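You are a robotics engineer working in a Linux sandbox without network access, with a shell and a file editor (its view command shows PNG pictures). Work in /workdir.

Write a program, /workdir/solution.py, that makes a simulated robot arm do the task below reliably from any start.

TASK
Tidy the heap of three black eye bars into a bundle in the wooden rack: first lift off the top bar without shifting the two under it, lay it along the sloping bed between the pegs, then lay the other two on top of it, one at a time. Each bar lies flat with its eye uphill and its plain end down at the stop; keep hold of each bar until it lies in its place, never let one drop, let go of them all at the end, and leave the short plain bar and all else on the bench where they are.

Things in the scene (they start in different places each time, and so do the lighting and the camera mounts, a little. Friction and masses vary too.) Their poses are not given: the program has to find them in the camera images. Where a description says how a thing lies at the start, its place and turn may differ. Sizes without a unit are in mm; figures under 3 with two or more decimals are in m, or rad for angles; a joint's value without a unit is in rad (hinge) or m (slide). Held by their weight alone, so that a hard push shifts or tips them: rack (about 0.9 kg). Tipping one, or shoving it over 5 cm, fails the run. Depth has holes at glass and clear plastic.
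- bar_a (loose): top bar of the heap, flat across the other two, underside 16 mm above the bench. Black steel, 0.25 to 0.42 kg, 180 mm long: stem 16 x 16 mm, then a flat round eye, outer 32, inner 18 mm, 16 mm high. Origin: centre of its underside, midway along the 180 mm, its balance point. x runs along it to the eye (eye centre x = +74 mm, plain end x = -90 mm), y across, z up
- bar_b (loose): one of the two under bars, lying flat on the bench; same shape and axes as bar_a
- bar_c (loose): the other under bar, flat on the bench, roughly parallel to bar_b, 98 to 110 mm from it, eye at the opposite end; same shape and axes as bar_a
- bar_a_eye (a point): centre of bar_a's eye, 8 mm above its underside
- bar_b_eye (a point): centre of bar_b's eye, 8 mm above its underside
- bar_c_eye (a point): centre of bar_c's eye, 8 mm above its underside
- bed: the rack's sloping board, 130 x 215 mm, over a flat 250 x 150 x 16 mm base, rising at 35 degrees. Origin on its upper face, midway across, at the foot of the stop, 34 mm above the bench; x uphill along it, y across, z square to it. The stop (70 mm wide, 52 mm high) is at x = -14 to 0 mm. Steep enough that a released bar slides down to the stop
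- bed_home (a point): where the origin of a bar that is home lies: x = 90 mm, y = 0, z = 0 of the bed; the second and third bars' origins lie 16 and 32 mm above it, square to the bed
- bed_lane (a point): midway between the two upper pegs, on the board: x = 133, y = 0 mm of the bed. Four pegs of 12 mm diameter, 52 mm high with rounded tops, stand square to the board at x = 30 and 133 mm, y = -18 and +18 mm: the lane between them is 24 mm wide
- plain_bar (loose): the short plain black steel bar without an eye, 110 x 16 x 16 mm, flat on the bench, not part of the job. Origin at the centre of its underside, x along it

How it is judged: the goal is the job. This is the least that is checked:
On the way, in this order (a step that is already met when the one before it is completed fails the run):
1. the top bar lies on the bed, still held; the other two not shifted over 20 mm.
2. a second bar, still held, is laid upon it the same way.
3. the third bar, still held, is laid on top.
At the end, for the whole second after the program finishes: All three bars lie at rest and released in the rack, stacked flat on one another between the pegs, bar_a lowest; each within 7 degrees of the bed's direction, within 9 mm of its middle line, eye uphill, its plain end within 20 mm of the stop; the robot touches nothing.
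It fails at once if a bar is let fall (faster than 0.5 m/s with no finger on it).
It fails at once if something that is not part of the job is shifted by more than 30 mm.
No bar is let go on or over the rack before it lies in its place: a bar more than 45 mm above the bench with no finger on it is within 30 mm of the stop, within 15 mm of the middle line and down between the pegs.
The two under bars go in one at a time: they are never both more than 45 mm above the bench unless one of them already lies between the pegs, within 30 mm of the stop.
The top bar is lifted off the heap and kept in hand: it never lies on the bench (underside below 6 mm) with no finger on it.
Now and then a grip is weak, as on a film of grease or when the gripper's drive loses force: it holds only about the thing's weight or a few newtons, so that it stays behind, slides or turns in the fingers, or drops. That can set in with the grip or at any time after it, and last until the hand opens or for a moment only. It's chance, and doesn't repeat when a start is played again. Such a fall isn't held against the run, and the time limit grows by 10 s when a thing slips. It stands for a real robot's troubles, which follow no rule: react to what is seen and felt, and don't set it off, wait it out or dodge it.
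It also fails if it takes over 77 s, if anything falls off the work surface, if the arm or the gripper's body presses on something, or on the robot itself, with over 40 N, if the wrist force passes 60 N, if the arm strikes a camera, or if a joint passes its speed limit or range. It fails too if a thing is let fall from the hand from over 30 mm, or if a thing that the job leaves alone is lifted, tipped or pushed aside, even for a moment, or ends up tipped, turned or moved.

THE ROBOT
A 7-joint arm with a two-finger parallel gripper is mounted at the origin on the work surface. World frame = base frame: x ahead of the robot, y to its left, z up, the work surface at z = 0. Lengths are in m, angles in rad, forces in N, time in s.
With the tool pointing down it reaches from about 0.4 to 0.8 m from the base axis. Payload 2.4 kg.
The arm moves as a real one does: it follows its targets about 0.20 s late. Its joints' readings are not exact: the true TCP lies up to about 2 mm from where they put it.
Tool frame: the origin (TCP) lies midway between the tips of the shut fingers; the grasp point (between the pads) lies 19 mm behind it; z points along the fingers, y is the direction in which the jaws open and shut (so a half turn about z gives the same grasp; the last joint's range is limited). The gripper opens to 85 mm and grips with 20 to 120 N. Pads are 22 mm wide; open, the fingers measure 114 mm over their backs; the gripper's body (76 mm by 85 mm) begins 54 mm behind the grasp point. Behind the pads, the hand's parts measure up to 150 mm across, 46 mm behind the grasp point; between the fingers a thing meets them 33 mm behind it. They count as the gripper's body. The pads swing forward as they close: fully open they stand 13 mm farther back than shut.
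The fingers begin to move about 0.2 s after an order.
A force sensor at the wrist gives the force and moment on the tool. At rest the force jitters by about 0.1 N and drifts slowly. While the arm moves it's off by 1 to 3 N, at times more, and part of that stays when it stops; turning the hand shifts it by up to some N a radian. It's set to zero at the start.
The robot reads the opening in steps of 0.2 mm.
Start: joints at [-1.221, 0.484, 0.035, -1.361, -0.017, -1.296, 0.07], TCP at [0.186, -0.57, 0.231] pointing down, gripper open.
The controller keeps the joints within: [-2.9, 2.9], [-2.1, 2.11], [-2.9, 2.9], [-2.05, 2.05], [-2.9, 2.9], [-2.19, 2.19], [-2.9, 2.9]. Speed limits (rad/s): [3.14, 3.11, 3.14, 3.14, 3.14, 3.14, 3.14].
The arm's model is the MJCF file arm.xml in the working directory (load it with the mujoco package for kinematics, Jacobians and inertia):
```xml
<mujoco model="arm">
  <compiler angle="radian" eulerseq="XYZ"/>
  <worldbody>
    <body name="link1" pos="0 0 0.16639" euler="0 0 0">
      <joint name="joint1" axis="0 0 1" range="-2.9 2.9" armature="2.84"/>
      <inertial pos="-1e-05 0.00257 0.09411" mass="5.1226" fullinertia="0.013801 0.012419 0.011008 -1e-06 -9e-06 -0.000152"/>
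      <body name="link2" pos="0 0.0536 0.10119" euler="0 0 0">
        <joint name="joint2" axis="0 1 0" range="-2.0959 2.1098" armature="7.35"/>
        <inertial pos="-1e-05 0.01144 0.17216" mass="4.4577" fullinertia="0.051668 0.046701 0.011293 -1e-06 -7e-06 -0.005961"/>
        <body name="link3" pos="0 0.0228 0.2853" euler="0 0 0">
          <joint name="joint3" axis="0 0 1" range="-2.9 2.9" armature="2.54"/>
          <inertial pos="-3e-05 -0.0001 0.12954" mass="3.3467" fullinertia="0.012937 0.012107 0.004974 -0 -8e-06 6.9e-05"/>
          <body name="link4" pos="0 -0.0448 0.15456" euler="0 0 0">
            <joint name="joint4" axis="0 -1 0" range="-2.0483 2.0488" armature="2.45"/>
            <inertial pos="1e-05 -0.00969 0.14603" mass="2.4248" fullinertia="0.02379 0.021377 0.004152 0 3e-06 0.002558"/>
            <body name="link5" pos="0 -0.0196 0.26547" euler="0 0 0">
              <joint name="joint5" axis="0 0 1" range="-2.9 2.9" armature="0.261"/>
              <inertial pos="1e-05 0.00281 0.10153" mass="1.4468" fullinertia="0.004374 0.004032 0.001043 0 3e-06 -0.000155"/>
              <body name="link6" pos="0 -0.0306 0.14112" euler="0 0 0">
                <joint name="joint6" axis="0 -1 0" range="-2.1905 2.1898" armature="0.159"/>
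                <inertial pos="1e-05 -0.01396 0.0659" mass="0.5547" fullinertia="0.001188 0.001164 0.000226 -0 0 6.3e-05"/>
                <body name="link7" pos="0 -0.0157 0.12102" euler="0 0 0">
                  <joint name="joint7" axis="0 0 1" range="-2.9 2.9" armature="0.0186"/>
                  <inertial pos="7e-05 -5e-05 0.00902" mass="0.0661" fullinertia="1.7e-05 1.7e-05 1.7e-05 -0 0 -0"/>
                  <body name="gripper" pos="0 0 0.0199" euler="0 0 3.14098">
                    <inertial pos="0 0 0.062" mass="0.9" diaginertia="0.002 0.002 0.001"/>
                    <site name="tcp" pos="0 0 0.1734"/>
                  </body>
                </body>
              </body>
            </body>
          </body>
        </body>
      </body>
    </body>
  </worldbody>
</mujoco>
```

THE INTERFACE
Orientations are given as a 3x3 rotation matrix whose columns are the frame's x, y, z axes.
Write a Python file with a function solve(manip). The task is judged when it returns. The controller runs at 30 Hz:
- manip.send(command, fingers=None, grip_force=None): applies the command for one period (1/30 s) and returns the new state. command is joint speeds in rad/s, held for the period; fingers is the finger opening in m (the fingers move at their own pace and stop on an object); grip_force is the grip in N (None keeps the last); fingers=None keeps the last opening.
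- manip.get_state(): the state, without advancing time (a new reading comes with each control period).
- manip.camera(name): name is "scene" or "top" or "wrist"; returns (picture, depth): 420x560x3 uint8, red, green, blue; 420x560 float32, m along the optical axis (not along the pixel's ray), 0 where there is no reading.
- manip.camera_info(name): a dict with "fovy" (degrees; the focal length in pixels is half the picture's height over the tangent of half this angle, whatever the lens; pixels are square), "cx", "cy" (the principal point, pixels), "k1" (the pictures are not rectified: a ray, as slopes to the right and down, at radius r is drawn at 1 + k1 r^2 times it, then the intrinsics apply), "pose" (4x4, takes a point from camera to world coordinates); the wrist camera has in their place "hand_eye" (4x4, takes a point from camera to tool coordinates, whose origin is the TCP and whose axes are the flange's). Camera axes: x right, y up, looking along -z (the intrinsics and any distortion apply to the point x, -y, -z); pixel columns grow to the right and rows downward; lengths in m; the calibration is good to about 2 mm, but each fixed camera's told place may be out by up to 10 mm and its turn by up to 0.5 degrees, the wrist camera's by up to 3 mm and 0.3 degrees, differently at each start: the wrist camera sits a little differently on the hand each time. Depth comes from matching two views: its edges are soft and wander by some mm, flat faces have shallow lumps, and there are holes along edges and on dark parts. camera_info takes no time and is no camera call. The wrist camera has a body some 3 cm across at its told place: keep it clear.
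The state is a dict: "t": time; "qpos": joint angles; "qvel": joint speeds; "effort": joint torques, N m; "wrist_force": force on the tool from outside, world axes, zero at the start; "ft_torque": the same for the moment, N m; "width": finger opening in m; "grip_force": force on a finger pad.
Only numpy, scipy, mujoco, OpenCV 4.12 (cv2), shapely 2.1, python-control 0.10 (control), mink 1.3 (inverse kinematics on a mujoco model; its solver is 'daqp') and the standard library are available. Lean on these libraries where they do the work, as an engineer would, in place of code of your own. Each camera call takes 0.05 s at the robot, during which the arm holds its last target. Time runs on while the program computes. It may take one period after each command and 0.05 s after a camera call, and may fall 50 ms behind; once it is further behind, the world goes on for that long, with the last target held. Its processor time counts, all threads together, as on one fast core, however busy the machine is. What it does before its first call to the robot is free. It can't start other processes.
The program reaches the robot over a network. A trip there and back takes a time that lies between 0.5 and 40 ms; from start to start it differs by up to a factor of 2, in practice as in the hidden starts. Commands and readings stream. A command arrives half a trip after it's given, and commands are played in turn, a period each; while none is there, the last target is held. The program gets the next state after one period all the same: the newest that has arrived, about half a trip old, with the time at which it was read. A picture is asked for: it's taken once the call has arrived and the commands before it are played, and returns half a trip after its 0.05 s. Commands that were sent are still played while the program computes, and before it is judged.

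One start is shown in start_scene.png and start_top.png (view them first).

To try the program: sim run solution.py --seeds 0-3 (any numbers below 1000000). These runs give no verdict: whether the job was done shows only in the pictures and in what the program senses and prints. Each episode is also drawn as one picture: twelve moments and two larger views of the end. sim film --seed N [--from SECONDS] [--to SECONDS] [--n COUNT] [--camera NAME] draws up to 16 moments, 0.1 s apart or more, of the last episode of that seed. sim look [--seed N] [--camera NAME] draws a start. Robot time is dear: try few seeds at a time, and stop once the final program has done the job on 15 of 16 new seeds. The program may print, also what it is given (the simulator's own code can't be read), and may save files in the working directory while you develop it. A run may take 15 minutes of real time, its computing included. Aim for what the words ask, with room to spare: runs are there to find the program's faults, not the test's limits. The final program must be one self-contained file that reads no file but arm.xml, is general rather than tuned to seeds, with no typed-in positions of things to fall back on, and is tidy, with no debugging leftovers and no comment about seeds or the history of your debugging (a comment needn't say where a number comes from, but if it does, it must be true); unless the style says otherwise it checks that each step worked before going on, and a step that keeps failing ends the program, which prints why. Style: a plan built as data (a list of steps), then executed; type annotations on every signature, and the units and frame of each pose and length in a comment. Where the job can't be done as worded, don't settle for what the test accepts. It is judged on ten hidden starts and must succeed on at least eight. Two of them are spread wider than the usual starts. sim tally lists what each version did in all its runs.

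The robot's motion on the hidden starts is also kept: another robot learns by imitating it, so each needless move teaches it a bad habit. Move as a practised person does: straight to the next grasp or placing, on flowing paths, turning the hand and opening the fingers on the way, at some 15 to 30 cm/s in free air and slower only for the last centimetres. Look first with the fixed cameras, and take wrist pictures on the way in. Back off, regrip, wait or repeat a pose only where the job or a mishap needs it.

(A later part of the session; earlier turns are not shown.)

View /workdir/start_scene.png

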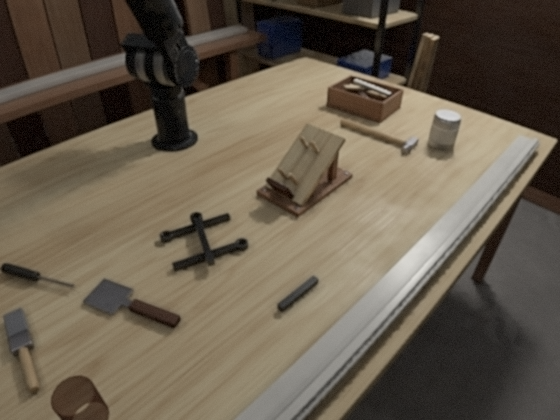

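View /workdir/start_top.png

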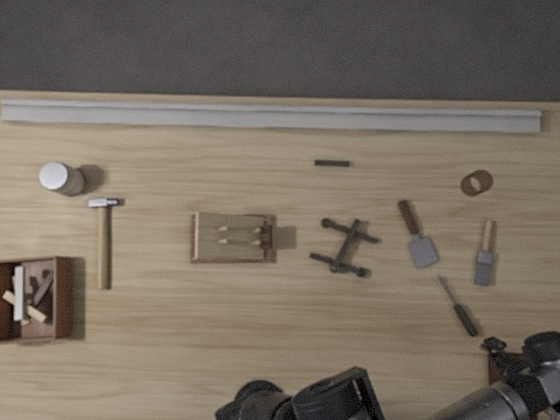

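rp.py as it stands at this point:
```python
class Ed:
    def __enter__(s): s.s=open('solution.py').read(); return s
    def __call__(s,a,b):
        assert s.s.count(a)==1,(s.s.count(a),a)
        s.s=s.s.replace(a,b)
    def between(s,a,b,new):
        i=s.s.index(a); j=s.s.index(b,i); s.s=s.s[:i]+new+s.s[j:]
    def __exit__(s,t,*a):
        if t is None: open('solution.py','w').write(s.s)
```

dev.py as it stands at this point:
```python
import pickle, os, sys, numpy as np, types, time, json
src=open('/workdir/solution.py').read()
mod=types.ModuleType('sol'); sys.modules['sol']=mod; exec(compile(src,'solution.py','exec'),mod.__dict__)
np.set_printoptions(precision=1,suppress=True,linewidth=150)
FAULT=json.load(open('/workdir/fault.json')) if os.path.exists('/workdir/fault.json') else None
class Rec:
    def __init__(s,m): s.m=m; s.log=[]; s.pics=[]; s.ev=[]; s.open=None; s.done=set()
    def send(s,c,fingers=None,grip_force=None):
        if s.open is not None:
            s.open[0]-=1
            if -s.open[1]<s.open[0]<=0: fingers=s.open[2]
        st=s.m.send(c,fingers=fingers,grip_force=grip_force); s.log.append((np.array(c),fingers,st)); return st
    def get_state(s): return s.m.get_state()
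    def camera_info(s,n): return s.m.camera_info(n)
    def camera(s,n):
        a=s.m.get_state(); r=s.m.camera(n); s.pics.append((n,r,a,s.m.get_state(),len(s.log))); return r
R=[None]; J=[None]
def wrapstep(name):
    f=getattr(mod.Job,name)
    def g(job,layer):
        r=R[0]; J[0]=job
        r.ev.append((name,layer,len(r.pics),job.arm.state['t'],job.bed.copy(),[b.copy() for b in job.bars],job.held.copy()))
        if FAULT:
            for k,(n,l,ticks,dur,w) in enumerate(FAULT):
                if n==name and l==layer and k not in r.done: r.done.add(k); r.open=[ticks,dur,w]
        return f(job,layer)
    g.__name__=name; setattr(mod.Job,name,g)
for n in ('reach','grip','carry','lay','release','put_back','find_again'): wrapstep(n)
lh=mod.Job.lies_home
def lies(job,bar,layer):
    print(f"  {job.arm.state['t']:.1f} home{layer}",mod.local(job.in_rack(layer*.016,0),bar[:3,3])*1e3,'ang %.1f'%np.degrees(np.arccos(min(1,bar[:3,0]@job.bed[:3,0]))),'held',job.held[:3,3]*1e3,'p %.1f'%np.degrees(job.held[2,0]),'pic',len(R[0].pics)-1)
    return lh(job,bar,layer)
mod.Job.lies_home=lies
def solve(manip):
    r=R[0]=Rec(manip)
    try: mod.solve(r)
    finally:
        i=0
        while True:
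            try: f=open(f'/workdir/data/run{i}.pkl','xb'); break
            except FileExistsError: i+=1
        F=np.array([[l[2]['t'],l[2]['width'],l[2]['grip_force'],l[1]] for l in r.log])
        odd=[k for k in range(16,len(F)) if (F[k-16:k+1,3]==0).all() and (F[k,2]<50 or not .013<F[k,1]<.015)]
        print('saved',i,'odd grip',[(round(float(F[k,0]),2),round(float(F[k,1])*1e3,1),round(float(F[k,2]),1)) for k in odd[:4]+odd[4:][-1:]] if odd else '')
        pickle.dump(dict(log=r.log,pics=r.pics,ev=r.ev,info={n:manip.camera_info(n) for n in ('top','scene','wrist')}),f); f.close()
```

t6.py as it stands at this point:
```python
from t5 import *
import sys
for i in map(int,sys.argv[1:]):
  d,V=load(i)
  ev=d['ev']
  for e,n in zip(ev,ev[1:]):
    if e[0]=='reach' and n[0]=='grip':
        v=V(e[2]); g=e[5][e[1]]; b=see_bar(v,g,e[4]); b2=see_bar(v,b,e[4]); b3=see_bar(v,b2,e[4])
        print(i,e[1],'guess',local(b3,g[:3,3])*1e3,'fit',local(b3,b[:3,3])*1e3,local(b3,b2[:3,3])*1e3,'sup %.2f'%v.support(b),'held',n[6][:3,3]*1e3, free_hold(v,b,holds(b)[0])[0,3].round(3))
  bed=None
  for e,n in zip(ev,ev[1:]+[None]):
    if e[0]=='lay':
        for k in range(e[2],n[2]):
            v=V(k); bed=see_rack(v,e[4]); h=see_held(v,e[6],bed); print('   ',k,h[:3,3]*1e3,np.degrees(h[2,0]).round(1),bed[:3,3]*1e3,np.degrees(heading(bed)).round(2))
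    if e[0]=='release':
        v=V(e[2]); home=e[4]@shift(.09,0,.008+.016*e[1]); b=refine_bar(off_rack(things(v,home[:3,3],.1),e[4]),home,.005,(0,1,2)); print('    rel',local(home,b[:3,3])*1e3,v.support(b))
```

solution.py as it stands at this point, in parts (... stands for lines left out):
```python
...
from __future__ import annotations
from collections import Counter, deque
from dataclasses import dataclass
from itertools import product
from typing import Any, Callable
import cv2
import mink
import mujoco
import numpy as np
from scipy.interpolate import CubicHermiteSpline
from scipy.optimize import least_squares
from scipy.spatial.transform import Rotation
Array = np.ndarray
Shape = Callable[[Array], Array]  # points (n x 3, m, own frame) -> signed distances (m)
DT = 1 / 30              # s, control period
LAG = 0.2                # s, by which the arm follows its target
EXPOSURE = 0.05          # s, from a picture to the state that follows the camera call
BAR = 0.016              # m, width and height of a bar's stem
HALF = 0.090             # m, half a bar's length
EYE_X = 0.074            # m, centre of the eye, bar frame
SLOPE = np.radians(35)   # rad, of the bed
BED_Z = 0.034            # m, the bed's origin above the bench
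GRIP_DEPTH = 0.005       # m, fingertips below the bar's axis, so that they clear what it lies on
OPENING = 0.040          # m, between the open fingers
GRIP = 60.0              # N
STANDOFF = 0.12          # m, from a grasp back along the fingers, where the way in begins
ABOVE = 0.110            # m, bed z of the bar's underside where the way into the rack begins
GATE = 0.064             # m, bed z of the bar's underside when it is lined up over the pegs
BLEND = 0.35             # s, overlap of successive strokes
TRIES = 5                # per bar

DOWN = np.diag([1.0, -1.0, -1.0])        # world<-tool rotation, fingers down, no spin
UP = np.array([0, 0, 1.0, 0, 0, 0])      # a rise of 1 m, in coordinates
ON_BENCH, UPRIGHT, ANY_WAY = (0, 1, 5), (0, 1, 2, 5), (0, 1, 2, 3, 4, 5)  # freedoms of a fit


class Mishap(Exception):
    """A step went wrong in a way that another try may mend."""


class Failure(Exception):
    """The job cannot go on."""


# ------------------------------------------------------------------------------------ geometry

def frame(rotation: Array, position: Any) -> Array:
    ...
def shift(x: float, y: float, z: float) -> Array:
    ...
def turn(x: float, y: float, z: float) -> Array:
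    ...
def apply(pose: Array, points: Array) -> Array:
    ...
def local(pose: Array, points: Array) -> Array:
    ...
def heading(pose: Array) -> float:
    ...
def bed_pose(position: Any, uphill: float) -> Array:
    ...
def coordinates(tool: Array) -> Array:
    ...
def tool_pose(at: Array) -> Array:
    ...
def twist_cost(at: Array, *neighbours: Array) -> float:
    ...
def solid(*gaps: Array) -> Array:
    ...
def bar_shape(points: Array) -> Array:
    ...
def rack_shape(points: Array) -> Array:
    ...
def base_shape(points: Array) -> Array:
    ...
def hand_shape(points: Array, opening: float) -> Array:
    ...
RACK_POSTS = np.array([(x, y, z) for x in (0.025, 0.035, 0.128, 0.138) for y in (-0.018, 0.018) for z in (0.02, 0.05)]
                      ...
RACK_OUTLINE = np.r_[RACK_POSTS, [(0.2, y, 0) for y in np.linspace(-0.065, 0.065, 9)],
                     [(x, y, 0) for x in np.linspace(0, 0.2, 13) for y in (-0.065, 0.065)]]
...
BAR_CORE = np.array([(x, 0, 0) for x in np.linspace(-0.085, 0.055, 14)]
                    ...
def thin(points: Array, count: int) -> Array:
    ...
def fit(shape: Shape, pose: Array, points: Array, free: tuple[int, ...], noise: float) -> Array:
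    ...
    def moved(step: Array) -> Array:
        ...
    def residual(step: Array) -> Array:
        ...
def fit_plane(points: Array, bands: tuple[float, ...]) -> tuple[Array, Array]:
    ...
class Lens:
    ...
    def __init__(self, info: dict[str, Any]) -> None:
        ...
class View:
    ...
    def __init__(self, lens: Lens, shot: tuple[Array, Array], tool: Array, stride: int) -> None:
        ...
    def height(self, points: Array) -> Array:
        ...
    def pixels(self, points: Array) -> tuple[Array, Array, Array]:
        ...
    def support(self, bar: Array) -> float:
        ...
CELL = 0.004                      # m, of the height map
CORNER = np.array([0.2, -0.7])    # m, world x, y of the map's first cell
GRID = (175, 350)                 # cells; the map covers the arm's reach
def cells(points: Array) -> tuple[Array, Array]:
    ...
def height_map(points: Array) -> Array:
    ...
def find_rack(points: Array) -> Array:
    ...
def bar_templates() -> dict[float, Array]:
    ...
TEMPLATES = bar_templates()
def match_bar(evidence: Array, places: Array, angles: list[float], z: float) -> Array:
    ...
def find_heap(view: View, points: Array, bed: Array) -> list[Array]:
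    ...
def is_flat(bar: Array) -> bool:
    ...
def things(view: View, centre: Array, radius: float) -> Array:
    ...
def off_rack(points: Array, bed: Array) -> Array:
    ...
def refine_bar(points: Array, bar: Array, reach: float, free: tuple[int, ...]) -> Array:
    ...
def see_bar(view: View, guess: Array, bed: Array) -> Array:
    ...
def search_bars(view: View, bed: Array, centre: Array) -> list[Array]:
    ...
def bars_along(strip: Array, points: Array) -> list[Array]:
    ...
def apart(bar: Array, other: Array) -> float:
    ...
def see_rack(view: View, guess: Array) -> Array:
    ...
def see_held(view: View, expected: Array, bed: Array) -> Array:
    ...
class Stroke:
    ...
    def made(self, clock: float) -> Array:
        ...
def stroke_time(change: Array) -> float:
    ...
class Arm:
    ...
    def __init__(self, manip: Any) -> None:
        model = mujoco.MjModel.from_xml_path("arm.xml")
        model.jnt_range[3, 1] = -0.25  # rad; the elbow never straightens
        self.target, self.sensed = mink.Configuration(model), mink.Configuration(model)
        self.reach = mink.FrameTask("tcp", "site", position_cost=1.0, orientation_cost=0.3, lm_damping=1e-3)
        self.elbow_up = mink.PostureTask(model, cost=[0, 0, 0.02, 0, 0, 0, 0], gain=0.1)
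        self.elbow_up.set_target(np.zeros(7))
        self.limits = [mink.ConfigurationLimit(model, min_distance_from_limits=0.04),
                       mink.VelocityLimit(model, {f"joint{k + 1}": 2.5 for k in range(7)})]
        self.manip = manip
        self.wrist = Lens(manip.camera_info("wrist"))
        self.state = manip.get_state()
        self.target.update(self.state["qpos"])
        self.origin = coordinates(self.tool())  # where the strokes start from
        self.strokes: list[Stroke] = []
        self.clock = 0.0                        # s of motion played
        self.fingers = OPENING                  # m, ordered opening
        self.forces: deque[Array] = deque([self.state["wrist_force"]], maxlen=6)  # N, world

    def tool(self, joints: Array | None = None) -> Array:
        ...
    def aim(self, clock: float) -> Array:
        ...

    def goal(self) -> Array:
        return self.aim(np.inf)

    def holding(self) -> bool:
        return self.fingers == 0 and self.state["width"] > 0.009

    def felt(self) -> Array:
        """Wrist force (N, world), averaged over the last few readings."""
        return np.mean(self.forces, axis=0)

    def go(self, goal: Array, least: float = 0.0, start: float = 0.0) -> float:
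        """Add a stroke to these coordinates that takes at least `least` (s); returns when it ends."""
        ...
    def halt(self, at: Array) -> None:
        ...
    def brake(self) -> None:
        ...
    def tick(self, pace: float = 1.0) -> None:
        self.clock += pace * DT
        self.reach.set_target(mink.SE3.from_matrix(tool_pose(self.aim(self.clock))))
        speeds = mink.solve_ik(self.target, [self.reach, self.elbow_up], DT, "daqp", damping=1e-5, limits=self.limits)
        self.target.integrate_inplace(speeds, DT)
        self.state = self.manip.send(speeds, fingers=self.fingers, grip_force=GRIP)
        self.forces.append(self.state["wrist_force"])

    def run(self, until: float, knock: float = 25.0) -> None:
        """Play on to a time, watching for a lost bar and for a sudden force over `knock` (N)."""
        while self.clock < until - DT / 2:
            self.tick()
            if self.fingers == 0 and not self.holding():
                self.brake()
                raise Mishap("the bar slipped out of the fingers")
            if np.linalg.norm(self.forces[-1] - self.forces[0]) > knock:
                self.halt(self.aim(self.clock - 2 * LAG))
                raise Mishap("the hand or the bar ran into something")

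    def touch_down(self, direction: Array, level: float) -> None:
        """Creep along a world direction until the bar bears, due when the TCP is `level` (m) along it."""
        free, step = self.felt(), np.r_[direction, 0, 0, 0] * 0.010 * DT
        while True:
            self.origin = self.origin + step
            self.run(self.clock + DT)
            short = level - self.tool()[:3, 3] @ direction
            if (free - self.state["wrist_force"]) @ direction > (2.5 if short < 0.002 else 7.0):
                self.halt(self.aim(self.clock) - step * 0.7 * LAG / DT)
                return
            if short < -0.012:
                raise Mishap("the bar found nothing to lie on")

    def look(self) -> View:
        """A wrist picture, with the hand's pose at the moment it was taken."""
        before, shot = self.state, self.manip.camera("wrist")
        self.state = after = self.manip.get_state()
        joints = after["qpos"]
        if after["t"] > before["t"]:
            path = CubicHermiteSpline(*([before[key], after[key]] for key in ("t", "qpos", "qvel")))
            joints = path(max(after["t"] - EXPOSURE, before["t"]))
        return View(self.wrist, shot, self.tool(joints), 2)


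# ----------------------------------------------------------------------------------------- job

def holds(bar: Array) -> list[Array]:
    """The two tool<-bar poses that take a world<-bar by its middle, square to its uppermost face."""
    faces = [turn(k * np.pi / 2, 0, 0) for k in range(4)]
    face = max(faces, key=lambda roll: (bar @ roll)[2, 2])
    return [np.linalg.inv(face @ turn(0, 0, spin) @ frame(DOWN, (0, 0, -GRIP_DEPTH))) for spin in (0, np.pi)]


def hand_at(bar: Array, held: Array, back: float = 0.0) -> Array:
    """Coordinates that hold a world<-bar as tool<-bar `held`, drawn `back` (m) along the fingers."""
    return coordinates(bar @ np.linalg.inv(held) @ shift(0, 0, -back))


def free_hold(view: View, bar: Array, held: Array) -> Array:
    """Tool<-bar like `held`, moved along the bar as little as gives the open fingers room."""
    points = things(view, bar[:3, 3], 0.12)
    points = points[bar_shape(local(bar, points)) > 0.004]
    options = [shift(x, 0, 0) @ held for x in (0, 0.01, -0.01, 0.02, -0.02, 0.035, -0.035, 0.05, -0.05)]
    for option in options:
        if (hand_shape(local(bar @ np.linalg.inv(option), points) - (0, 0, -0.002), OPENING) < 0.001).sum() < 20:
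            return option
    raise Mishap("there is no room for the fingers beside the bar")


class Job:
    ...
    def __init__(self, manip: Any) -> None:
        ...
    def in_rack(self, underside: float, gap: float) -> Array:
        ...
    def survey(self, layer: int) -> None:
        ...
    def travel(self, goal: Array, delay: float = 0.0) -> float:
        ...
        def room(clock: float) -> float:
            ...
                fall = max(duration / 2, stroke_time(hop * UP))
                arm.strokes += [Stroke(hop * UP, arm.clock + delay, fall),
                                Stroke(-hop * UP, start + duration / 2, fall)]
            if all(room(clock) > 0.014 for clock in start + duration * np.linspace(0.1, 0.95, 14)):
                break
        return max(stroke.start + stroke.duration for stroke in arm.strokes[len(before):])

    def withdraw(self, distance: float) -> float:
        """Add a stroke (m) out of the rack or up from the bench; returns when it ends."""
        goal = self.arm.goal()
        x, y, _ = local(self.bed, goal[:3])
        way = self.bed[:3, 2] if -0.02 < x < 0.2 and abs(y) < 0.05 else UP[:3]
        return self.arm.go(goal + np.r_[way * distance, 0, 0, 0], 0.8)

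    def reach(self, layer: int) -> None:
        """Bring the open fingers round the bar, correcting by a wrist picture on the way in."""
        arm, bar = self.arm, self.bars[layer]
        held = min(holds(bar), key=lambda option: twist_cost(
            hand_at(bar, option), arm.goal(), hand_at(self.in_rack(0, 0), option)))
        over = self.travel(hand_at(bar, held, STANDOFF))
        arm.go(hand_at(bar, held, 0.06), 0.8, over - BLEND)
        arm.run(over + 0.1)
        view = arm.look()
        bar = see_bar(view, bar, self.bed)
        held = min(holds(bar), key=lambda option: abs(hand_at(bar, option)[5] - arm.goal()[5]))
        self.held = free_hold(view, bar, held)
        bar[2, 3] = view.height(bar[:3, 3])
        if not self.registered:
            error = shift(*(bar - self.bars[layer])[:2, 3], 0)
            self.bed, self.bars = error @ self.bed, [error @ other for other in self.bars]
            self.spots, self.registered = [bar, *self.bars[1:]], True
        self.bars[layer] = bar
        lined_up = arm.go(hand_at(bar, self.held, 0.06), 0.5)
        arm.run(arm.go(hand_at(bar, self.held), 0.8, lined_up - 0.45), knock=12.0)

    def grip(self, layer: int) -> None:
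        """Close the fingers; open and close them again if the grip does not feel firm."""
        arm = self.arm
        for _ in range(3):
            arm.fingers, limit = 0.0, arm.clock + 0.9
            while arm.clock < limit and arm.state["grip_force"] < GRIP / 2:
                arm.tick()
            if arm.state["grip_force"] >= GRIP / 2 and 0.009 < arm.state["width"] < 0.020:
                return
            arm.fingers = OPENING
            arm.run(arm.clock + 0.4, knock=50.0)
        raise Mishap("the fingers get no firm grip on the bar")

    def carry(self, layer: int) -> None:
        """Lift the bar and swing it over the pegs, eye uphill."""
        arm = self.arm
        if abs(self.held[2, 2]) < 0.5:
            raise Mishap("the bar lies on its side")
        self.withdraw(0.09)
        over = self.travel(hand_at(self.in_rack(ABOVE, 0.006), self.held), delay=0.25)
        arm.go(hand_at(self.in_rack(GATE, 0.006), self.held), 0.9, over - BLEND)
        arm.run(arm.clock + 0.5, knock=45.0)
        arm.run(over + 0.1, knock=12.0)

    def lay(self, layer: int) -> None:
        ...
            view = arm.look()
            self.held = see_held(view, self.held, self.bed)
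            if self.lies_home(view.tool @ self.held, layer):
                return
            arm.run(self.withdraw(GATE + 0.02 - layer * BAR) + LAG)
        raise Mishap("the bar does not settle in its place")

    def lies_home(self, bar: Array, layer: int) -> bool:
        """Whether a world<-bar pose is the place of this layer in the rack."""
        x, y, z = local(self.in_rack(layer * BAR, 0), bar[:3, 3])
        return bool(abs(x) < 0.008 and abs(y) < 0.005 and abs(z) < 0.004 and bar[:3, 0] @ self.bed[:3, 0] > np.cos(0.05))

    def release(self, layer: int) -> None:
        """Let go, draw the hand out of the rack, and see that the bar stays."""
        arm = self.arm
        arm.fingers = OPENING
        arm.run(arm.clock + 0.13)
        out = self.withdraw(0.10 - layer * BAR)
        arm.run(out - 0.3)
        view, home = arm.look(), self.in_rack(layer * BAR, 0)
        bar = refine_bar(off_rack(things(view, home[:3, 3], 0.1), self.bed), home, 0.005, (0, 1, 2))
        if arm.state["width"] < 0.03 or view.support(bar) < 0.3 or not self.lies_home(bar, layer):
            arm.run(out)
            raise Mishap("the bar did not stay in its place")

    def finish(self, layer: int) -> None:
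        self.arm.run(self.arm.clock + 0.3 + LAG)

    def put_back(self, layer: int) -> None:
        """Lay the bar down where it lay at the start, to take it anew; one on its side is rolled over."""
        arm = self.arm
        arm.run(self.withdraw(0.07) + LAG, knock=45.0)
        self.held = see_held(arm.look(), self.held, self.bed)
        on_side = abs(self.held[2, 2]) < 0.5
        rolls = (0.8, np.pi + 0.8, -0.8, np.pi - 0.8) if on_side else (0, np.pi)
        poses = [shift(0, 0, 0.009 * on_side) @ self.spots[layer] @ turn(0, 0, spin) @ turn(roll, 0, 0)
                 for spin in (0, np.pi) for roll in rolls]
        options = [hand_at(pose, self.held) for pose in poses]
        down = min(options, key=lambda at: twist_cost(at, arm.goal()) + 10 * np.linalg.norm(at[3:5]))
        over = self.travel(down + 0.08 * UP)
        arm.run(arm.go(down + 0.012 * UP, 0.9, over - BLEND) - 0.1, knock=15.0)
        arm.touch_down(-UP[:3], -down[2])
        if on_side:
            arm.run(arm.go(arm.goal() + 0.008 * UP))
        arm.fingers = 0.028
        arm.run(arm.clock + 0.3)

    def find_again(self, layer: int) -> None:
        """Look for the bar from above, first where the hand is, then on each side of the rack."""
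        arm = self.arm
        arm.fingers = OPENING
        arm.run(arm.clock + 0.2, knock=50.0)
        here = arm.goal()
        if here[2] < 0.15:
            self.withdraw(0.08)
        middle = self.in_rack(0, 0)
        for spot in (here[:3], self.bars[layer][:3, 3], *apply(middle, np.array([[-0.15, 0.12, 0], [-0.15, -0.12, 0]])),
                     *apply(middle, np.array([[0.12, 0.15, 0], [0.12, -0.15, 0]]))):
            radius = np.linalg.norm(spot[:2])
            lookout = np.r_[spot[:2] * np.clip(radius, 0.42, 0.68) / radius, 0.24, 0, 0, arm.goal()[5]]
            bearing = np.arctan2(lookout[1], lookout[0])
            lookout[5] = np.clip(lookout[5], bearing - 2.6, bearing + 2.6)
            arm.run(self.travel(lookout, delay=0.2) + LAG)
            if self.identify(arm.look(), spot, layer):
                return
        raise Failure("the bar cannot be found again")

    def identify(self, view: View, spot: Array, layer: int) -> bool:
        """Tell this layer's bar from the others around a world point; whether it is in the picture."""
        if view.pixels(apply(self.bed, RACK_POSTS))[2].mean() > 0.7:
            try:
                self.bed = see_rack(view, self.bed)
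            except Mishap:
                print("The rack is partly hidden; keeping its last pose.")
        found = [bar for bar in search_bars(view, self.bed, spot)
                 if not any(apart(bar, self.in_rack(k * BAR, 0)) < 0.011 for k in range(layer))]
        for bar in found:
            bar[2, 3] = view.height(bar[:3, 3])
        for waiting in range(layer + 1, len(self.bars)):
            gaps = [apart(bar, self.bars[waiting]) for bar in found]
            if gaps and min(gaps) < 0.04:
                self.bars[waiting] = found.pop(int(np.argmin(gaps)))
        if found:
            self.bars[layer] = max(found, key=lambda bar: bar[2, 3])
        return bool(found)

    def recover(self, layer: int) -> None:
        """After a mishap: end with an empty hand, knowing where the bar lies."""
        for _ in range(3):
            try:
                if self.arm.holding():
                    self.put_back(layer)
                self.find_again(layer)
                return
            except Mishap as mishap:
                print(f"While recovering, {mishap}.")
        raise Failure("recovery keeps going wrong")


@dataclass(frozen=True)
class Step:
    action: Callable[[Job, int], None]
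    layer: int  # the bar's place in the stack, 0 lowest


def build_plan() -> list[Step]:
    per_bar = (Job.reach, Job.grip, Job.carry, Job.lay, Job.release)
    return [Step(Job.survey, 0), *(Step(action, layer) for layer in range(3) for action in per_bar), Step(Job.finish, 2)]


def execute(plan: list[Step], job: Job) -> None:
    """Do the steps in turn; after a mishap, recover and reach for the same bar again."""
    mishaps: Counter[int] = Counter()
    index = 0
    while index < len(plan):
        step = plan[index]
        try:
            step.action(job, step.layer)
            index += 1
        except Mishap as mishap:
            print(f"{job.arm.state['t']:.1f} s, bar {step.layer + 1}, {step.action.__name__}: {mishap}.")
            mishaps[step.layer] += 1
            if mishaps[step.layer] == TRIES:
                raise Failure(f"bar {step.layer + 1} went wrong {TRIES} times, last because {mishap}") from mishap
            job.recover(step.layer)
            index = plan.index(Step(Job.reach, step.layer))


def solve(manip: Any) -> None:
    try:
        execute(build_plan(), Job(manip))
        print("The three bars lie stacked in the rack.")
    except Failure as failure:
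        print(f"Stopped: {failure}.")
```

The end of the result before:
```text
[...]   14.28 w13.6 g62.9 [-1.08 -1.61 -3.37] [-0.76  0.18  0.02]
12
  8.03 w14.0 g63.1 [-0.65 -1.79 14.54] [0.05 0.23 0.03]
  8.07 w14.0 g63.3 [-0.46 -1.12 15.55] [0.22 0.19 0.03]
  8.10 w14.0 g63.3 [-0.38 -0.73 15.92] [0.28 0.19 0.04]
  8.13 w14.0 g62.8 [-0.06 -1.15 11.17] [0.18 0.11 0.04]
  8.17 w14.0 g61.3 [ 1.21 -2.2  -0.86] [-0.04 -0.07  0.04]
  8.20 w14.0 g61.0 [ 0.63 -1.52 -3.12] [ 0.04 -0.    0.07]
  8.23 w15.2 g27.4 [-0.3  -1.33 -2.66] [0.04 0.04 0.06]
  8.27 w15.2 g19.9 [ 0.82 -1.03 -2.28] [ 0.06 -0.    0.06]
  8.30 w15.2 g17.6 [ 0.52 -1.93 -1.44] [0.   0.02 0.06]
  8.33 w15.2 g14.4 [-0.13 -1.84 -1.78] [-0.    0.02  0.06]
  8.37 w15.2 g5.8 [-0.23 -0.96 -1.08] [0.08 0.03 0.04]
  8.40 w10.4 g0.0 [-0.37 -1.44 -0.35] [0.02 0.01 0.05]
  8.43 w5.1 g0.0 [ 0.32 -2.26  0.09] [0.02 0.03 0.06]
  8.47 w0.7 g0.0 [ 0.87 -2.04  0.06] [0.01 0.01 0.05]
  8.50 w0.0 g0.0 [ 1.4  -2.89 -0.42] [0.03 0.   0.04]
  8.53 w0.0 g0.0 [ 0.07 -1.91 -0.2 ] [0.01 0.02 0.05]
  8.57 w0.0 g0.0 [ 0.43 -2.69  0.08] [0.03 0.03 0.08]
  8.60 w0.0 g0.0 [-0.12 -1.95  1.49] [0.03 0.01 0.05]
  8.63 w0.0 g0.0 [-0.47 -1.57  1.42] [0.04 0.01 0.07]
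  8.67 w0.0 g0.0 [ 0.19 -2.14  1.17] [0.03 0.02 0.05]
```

```bash
cd /workdir; python - <<'E'
from rp import Ed
with Ed() as r:
    r("GRIP = 60.0 ","GRIP = 45.0 ")
    r("TRIES = 5                # per bar","TRIES = 7                # mishaps with one bar that end the program")
    r('''class Failure(Exception):''','''class Jolt(Mishap):
    """The bar may have moved in the fingers, but they still hold it."""


class Failure(Exception):''')
    r('''maxlen=6)  # N, world
''','''maxlen=6)  # N, world
        self.squeezes: deque[float] = deque([0.0], maxlen=6)                      # N, on a pad
''')
    r('''        return self.fingers == 0 and self.state["width"] > 0.009
''','''        return self.fingers == 0 and self.state["width"] > 0.009 and self.state["grip_force"] > 0.5
''')
    r('''        self.forces.append(self.state["wrist_force"])
''','''        self.forces.append(self.state["wrist_force"])
        self.squeezes.append(self.state["grip_force"])

    def idle(self, duration: float) -> None:
        """Play on for a time (s) without watching."""
        for _ in range(round(duration / DT)):
            self.tick()
''')
    r.between("    def run(self","    def touch_down",'''    def run(self, until: float, knock: float = 25.0) -> None:
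        """Play on to a time. Stops at a dip in the pad force, which is how a slip is felt, and at a
        sudden change of the wrist force by more than `knock` (N)."""
        while self.clock < until - DT / 2:
            self.tick()
            if np.linalg.norm(self.forces[-1] - self.forces[0]) > knock:
                self.halt(self.aim(self.clock - 2 * LAG))
                self.idle(2 * LAG)
                raise (Jolt if self.holding() else Mishap)("the hand or the bar ran into something")
            if self.fingers == 0 and (min(list(self.squeezes)[-2:]) < 0.93 * self.squeezes[0] or not self.holding()):
                self.brake()
                raise Jolt("the grip gave way for a moment") if self.holding() else Mishap("the bar slipped out")

''')
    r('''        self.state = after = self.manip.get_state()
''','''        self.state = after = self.manip.get_state()
        self.squeezes.append(after["grip_force"])
''')
    r.between("def holds(","def hand_at",'''def holds(bar: Array) -> list[Array]:
    """The two tool<-bar poses that take a world<-bar by its middle, square to its uppermost face."""
    face = max((turn(k * np.pi / 2, 0, 0) for k in range(4)), key=lambda roll: (bar @ roll)[2, 2])
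    rise = np.arcsin(bar[2, 0])
    face = face @ turn(0, rise - np.clip(rise, -0.7, 0.7), 0)  # the hand leans no farther than this
    return [np.linalg.inv(face @ turn(0, 0, spin) @ frame(DOWN, (0, 0, -GRIP_DEPTH))) for spin in (0, np.pi)]


''')
    r.between("def free_hold","class Job",'''def free_hold(view: View, bar: Array, held: Array, bed: Array) -> tuple[Array, float]:
    """Tool<-bar as near to `held` as gives the fingers room, and their opening (m) for it."""
    points = view.points[np.linalg.norm(view.points - bar[:3, 3], axis=1) < 0.13]
    points = points[(bar_shape(local(bar, points)) > 0.004) & (hand_shape(local(view.tool, points), OPENING) > 0.008)]
    posts = apply(bed, RACK_POSTS)
    for back, along, opening in product((0, 0.004), (0, 0.01, -0.01, 0.02, -0.02, 0.035, -0.035, 0.05, -0.05),
                                        (OPENING, 0.026)):
        option = shift(0, 0, back) @ held @ shift(along, 0, 0)
        tool = bar @ np.linalg.inv(option) @ shift(0, 0, -0.001)
        blocking = (hand_shape(local(tool, points), opening) < 0.001).sum()
        if blocking < 20 and hand_shape(local(tool, posts), OPENING).min() > 0.003:
            return option, opening
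    raise Mishap("there is no room for the fingers beside the bar")


''')
    r("self.held = free_hold(view, bar, held)","self.held, arm.fingers = free_hold(view, bar, held, self.bed)")
    r.between("    def withdraw","    def reach",'''    def withdraw(self, height: float) -> float:
        """Add a stroke that takes the TCP to this height (m) off the bed if it is over the rack, or
        else off the bench, unless it is there already; returns when it ends."""
        goal = self.arm.goal()
        x, y, z = local(self.bed, goal[:3])
        way, now = (self.bed[:3, 2], z) if -0.02 < x < 0.2 and abs(y) < 0.065 and z > 0 else (UP[:3], goal[2])
        if now > height - 0.01:
            return self.arm.clock
        return self.arm.go(goal + np.r_[way * (height - now), 0, 0, 0], 0.8)

''')
    r('''            while arm.clock < limit and arm.state["grip_force"] < GRIP / 2:
                arm.tick()
            if arm.state["grip_force"] >= GRIP / 2 and 0.009 < arm.state["width"] < 0.020:
                return
            arm.fingers = OPENING
            arm.run(arm.clock + 0.4, knock=50.0)
''','''            while arm.clock < limit and not arm.firm():
                arm.tick()
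            if arm.firm():
                return
            arm.fingers = opening
            arm.idle(0.4)
''')
    r('''        arm = self.arm
        for _ in range(3):
            arm.fingers, limit''','''        arm, opening = self.arm, self.arm.fingers
        for _ in range(3):
            arm.fingers, limit''')
    r('''    def felt(self)''','''    def firm(self) -> bool:
        """Whether the fingers press as ordered on something as wide as a stem."""
        return self.holding() and self.state["grip_force"] > 0.7 * GRIP and self.state["width"] < 0.020

    def felt(self)''')
    r.between("    def carry","    def lies_home",'''    def seat(self, layer: int) -> Array:
        """Coordinates that lay the bar in its place as it is now held, if the hand has room for that."""
        if abs(self.held[2, 2]) < 0.5:
            raise Mishap("the bar is held on its side")
        seat = hand_at(self.in_rack(layer * BAR, 0.002) @ turn(np.pi * (self.held[2, 2] > 0), 0, 0), self.held)
        room = hand_shape(local(tool_pose(seat), apply(self.bed, RACK_POSTS)), OPENING).min()
        if room < 0.004 or abs(self.held[2, 0]) > 0.35 or not -0.04 < self.held[0, 3] < 0.022:
            raise Mishap("the bar is held too far askew or off its middle")
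        return seat

    def off_seat(self, uphill: float, up: float) -> Array:
        """A change of the coordinates along the bed's x and z (m)."""
        return np.r_[self.bed[:3, :3] @ (uphill, 0, up), 0, 0, 0]

    def carry(self, layer: int) -> None:
        """Lift the bar and swing it over the pegs, eye uphill."""
        arm, seat = self.arm, self.seat(layer) - self.off_seat(0, layer * BAR)
        if self.lies_home(arm.tool() @ self.held, layer, slack=1.5):
            return
        lifted = self.withdraw(0.10)
        over = self.travel(seat + self.off_seat(0.004, ABOVE), delay=0.25 if lifted > arm.clock else 0.0)
        arm.go(seat + self.off_seat(0.004, GATE), 0.9, over - BLEND)
        arm.run(arm.clock + 0.55, knock=35.0)
        arm.run(over + 0.1, knock=12.0)

    def lay(self, layer: int) -> None:
        """Line the bar up with the lane by a wrist picture, and lower it until it lies in its place."""
        arm = self.arm
        view = arm.look()
        self.bed = see_rack(view, self.bed)
        self.held = see_held(view, self.held, self.bed)
        seat = self.seat(layer)
        x, y, z = local(self.in_rack(layer * BAR, 0), apply(view.tool @ self.held, np.array([-HALF, 0, 0])))
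        drop = GATE - layer * BAR  # m above the seat at which the bar is lined up
        if x > -HALF - 0.002 and abs(y) < 0.004 and z < drop - 0.015:  # already down between the pegs
            drop = max(local(self.in_rack(layer * BAR, 0), (view.tool @ self.held)[:3, 3])[2], 0.006)
        gate = seat + self.off_seat(0.004, drop)
        lined_up = arm.go(gate, 0.45 + 10 * np.linalg.norm((gate - arm.goal())[:3]))
        low = arm.go(seat + self.off_seat(0, 0.004), 0.3 + 15 * drop, lined_up - 0.3)
        arm.run(low - 0.2, knock=6.5)
        arm.touch_down(-self.bed[:3, 2], -seat[:3] @ self.bed[:3, 2])
        view = arm.look()
        self.held = see_held(view, self.held, self.bed)
        if not self.lies_home(view.tool @ self.held, layer):
            raise Jolt("the bar has not settled in its place")

''')
    r.between("    def lies_home","    def release",'''    def lies_home(self, bar: Array, layer: int, slack: float = 1.0) -> bool:
        """Whether a world<-bar pose is the place of this layer in the rack."""
        error = np.abs(local(self.in_rack(layer * BAR, 0), bar[:3, 3]))
        return bool((error < slack * np.array([0.008, 0.005, 0.004])).all()
                    and bar[:3, 0] @ self.bed[:3, 0] > np.cos(slack * 0.05))

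''')
    r('''        arm.run(arm.clock + 0.13)
        out = self.withdraw(0.10 - layer * BAR)
''','''        arm.idle(0.13)
        out = self.withdraw(0.105)
''')
    r("        self.arm.run(self.arm.clock + 0.3 + LAG)",'''        """Let the last stroke run out."""
        self.arm.run(self.arm.clock + 0.3 + LAG)''')
    r.between("    def put_back","    def identify",'''    def put_back(self, layer: int) -> None:
        """Lay the bar down where it lay at the start, to take it anew; one on its side is rolled over."""
        arm = self.arm
        arm.run(self.withdraw(0.12) + LAG, knock=35.0)
        self.held = see_held(arm.look(), self.held, self.bed)
        on_side = abs(self.held[2, 2]) < 0.5
        rolls = (0.8, np.pi + 0.8, -0.8, np.pi - 0.8) if on_side else (0, np.pi)
        poses = [shift(0, 0, 0.009 * on_side) @ self.spots[layer] @ turn(0, 0, spin) @ turn(roll, 0, 0)
                 for spin in (0, np.pi) for roll in rolls]
        options = [hand_at(pose, self.held) for pose in poses]
        best = int(np.argmin([twist_cost(at, arm.goal()) + 10 * np.linalg.norm(at[3:5]) for at in options]))
        down = options[best]
        over = self.travel(down + 0.07 * UP)
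        arm.run(arm.go(down + 0.008 * UP, 1.1, over - BLEND) - 0.2, knock=12.0)
        arm.touch_down(-UP[:3], -down[2])
        if on_side:
            arm.run(arm.go(arm.goal() + 0.008 * UP))
        arm.fingers = 0.026 if on_side else OPENING
        arm.idle(0.3)
        self.bars[layer] = self.spots[layer] @ turn(0, 0, np.pi * (best >= len(rolls)))

    def find_again(self, layer: int) -> None:
        """Look for the bar from where the hand is, then from higher up there and around the rack."""
        arm, here = self.arm, self.arm.goal()[:3]
        arm.run(self.withdraw(0.14) + LAG)
        if self.identify(arm.look(), here, layer):
            return
        around = apply(self.bed, np.array([[-0.08, 0, 0], [0.06, 0.14, 0], [0.06, -0.14, 0]]))
        for spot in (here, *around, self.spots[layer][:3, 3]):
            radius, bearing = np.linalg.norm(spot[:2]), np.arctan2(spot[1], spot[0])
            spin = np.clip(arm.goal()[5], bearing - 2.6, bearing + 2.6)
            arm.run(self.travel(np.r_[spot[:2] * np.clip(radius, 0.42, 0.68) / radius, 0.24, 0, 0, spin]) + LAG)
            if self.identify(arm.look(), spot, layer):
                return
        raise Failure("the bar cannot be found again")

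''')
    r.between("    def recover","@dataclass(frozen=True)",'''    def recover(self, step: Step, mishap: Mishap) -> Step:
        """Put things right after a mishap; returns the step to go on with."""
        arm, layer = self.arm, step.layer
        if isinstance(mishap, Jolt) and step.action is Job.lay:
            return step
        if isinstance(mishap, Jolt) and step.action is Job.carry and arm.firm():
            self.held = see_held(arm.look(), self.held, self.bed)
            return step
        beside = np.linalg.norm(arm.tool()[:2, 3] - self.bars[layer][:2, 3]) < 0.04
        if arm.holding():
            self.put_back(layer)
        else:
            arm.fingers = OPENING
            arm.idle(0.3)
            if not (beside and step.action is Job.carry):  # else it stayed behind, and lies as it lay
                self.find_again(layer)
        arm.run(self.withdraw(0.09) - BLEND)
        arm.fingers = OPENING
        return Step(Job.reach, layer)


''')
    r.between("def execute","def solve",'''def execute(plan: list[Step], job: Job) -> None:
    """Do the steps in turn; after a mishap, recover and take the plan up again where that leaves it."""
    mishaps: Counter[int] = Counter()
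    index, trouble = 0, None
    while index < len(plan):
        step = plan[index]
        try:
            if trouble:
                index, trouble = plan.index(job.recover(step, trouble)), None
            else:
                step.action(job, step.layer)
                index += 1
        except Mishap as mishap:
            print(f"{job.arm.state['t']:.1f} s, bar {step.layer + 1}, {step.action.__name__}: {mishap}.")
            mishaps[step.layer] += 1
            if mishaps[step.layer] == TRIES:
                raise Failure(f"bar {step.layer + 1} went wrong {TRIES} times, last because {mishap}") from mishap
            trouble = Mishap(mishap) if trouble else mishap


''')
s=open('dev.py').read()
s=s.replace("def lies(job,bar,layer):\n    print","def lies(job,bar,layer,slack=1.0):\n    if slack==1 and (VERB or not lh(job,bar,layer)): print").replace("return lh(job,bar,layer)","return lh(job,bar,layer,slack)").replace("F[k,2]<50 or not .013<F[k,1]<.015","F[k,2]<.93*mod.GRIP").replace("R=[None]","VERB=False; R=[None]")
s=s.replace("""        if FAULT:
            for k,(n,l,ticks,dur,w) in enumerate(FAULT):""","""        if name in('put_back','find_again'): print('   %.1f'%job.arm.state['t'],name,'pic',len(r.pics))
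        if name=='grip' and sum(e[0]=='grip' and e[1]==layer for e in r.ev)>1: print('   regrip',mod.local(job.bed,job.bars[layer][:3,3])*1e3,'z %.0f'%(job.bars[layer][2,3]*1e3),'up',job.bars[layer][2,:3],'held',job.held[:3,3]*1e3,job.arm.fingers,'pic',len(r.pics)-1)
        if FAULT:
            if not hasattr(r,'f'):
                rg=np.random.default_rng(); r.f=[]
                for l in range(3):
                    n,lo,hi=FAULT['when'][rg.integers(len(FAULT['when']))]; r.f.append((n,l,int(rg.integers(lo,hi)),int(rg.choice(FAULT['dur'])),FAULT['w']))
                print('faults',r.f)
            for k,(n,l,ticks,dur,w) in enumerate(r.f):""")
open('dev.py','w').write(s)
E
sed -i 's/free_hold(v,b,holds(b)\[0\])\[0,3\].round(3)/free_hold(v,b,holds(b)[0],e[4])[0][0,3].round(3)/' t6.py; python t6.py 1 2 3 5 6 7 8 9 10 11 12| grep guess | awk '{print $NF}' | sort | uniq -c
echo '{"when":[["carry",20,45],["carry",40,55],["lay",1,20]],"dur":[5],"w":0.019}' > fault.json; sim run dev.py --seeds 12-15 | grep -v drawn
```

```text
     38 0.0
seed 12: ran (36.33 s, 3.9 s of it while the program computed)
  peaks (forces smoothed over 0.04 s; joint_speed as a share of its limit): {'wrist_N': 14.31, 'joint_speed': 0.79}
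  printed:
    faults [('carry', 0, 51, 5, 0.019), ('carry', 1, 54, 5, 0.019), ('carry', 2, 20, 5, 0.019)]
    6.2 s, bar 1, lay: the bar slipped out.
       6.5 find_again pic 3
    10.2 s, bar 1, reach: there is no room for the fingers beside the bar.
       10.5 find_again pic 5
    12.8 s, bar 1, reach: the bar is not where it was expected.
       13.1 find_again pic 7
    16.6 s, bar 1, reach: the bar is not where it was expected.
       16.9 find_again pic 9
    21.0 s, bar 1, reach: the bar is not where it was expected.
       21.3 find_again pic 11
    24.3 s, bar 1, reach: there is no room for the fingers beside the bar.
       24.6 find_again pic 13
       regrip [ 164.  -295.2 -118.9] z 33 up [ 0.  -0.9  0.5] held [ 0.  0. -5.] 0.04 pic 14
    35.0 s, bar 1, grip: the fingers get no firm grip on the bar.
    Stopped: bar 1 went wrong 7 times, last because the fingers get no firm grip on the bar.
    saved 15 odd grip [(31.69, 0.0, 0.0), (31.73, 0.0, 0.0), (31.76, 0.0, 0.0), (31.79, 0.0, 0.0), (34.62, 0.0, 0.0)]
seed 13: ran (51.49 s, 0.66 s of it while the program computed)
  peaks (forces smoothed over 0.04 s; joint_speed as a share of its limit): {'wrist_N': 14.36, 'joint_speed': 0.45}
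  printed:
    faults [('carry', 0, 51, 5, 0.019), ('lay', 1, 10, 5, 0.019), ('carry', 2, 46, 5, 0.019)]
    6.6 s, bar 1, lay: the bar slipped out.
       6.9 find_again pic 3
       regrip [76.7 -0.  34. ] z 107 up [ 0.3 -0.   1. ] held [ 0.  0. -5.] 0.04 pic 4
    17.1 s, bar 2, carry: the bar is held too far askew or off its middle.
       17.1 put_back pic 9
       regrip [-90.5  21.4  30.4] z 8 up [0. 0. 1.] held [50. -0. -5.] 0.04 pic 10
    22.6 s, bar 2, carry: the bar is held too far askew or off its middle.
       22.6 put_back pic 11
       regrip [-90.5  20.4  30.3] z 8 up [0. 0. 1.] held [50. -0. -5.] 0.04 pic 12
    28.0 s, bar 2, carry: the bar is held too far askew or off its middle.
       28.0 put_back pic 13
       regrip [-90.4  20.9  30.4] z 8 up [0. 0. 1.] held [50. -0. -5.] 0.04 pic 14
    33.5 s, bar 2, carry: the bar is held too far askew or off its middle.
       33.5 put_back pic 15
       regrip [-90.7  20.6  30.5] z 8 up [0. 0. 1.] held [50. -0. -5.] 0.04 pic 16
    39.0 s, bar 2, carry: the bar is held too far askew or off its middle.
       39.0 put_back pic 17
       regrip [-90.1  20.   30.1] z 8 up [0. 0. 1.] held [50. -0. -5.] 0.04 pic 18
    44.6 s, bar 2, carry: the bar is held too far askew or off its middle.
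       44.6 put_back pic 19
       regrip [-90.5  21.1  30.3] z 8 up [0. 0. 1.] held [50. -0. -5.] 0.04 pic 20
    50.2 s, bar 2, carry: the bar is held too far askew or off its middle.
    Stopped: bar 2 went wrong 7 times, last because the bar is held too far askew or off its middle.
    saved 16 odd grip 
seed 14: ran (38.68 s, 1.13 s of it while the program computed)
  peaks (forces smoothed over 0.04 s; joint_speed as a share of its limit): {'wrist_N': 13.7, 'joint_speed': 0.4}
  printed:
    faults [('carry', 0, 20, 5, 0.019), ('carry', 1, 41, 5, 0.019), ('lay', 2, 15, 5, 0.019)]
    5.4 s, bar 1, carry: the bar slipped out.
       5.7 find_again pic 2
       regrip [-136.8  204.4   78.9] z 20 up [-0.1 -1.   0. ] held [ 0.  0. -5.] 0.04 pic 3
    8.9 s, bar 1, carry: the bar is held on its side.
       8.9 put_back pic 4
    16.2 s, bar 1, reach: the bar is not where it was expected.
       16.5 find_again pic 6
       regrip [-205.   256.2  131.1] z 24 up [ 0. -1. -0.] held [ 0.  0. -5.] 0.04 pic 7
    19.6 s, bar 1, carry: the bar is held on its side.
       19.6 put_back pic 8
    26.8 s, bar 1, reach: the bar is not where it was expected.
       27.1 find_again pic 10
       regrip [-196.3  253.6  125.1] z 24 up [ 0. -1.  0.] held [ 0.  0. -5.] 0.04 pic 11
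    30.2 s, bar 1, carry: the bar is held on its side.
       30.2 put_back pic 12
    37.4 s, bar 1, reach: the bar is not where it was expected.
    Stopped: bar 1 went wrong 7 times, last because the bar is not where it was expected.
    saved 14 odd grip 
seed 15: ran (15.68 s, 0.76 s of it while the program computed)
  peaks (forces smoothed over 0.04 s; joint_speed as a share of its limit): {'wrist_N': 13.04, 'joint_speed': 0.48}
  printed:
    faults [('lay', 0, 18, 5, 0.019), ('carry', 1, 36, 5, 0.019), ('carry', 2, 28, 5, 0.019)]
    6.9 s, bar 1, lay: the bar slipped out.
       7.2 find_again pic 3
       regrip [89.9 -0.5  6.1] z 93 up [ 0.6 -0.   0.8] held [ 0.  0. -5.] 0.04 pic 4
    11.1 s, bar 1, lay: the hand or the bar ran into something.
    11.8 s, bar 1, lay: the hand or the bar ran into something.
    12.3 s, bar 1, lay: the hand or the bar ran into something.
    13.1 s, bar 1, lay: the hand or the bar ran into something.
    13.6 s, bar 1, lay: the hand or the bar ran into something.
    14.4 s, bar 1, lay: the hand or the bar ran into something.
    Stopped: bar 1 went wrong 7 times, last because the hand or the bar ran into something.
    saved 13 odd grip 
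4 run
```

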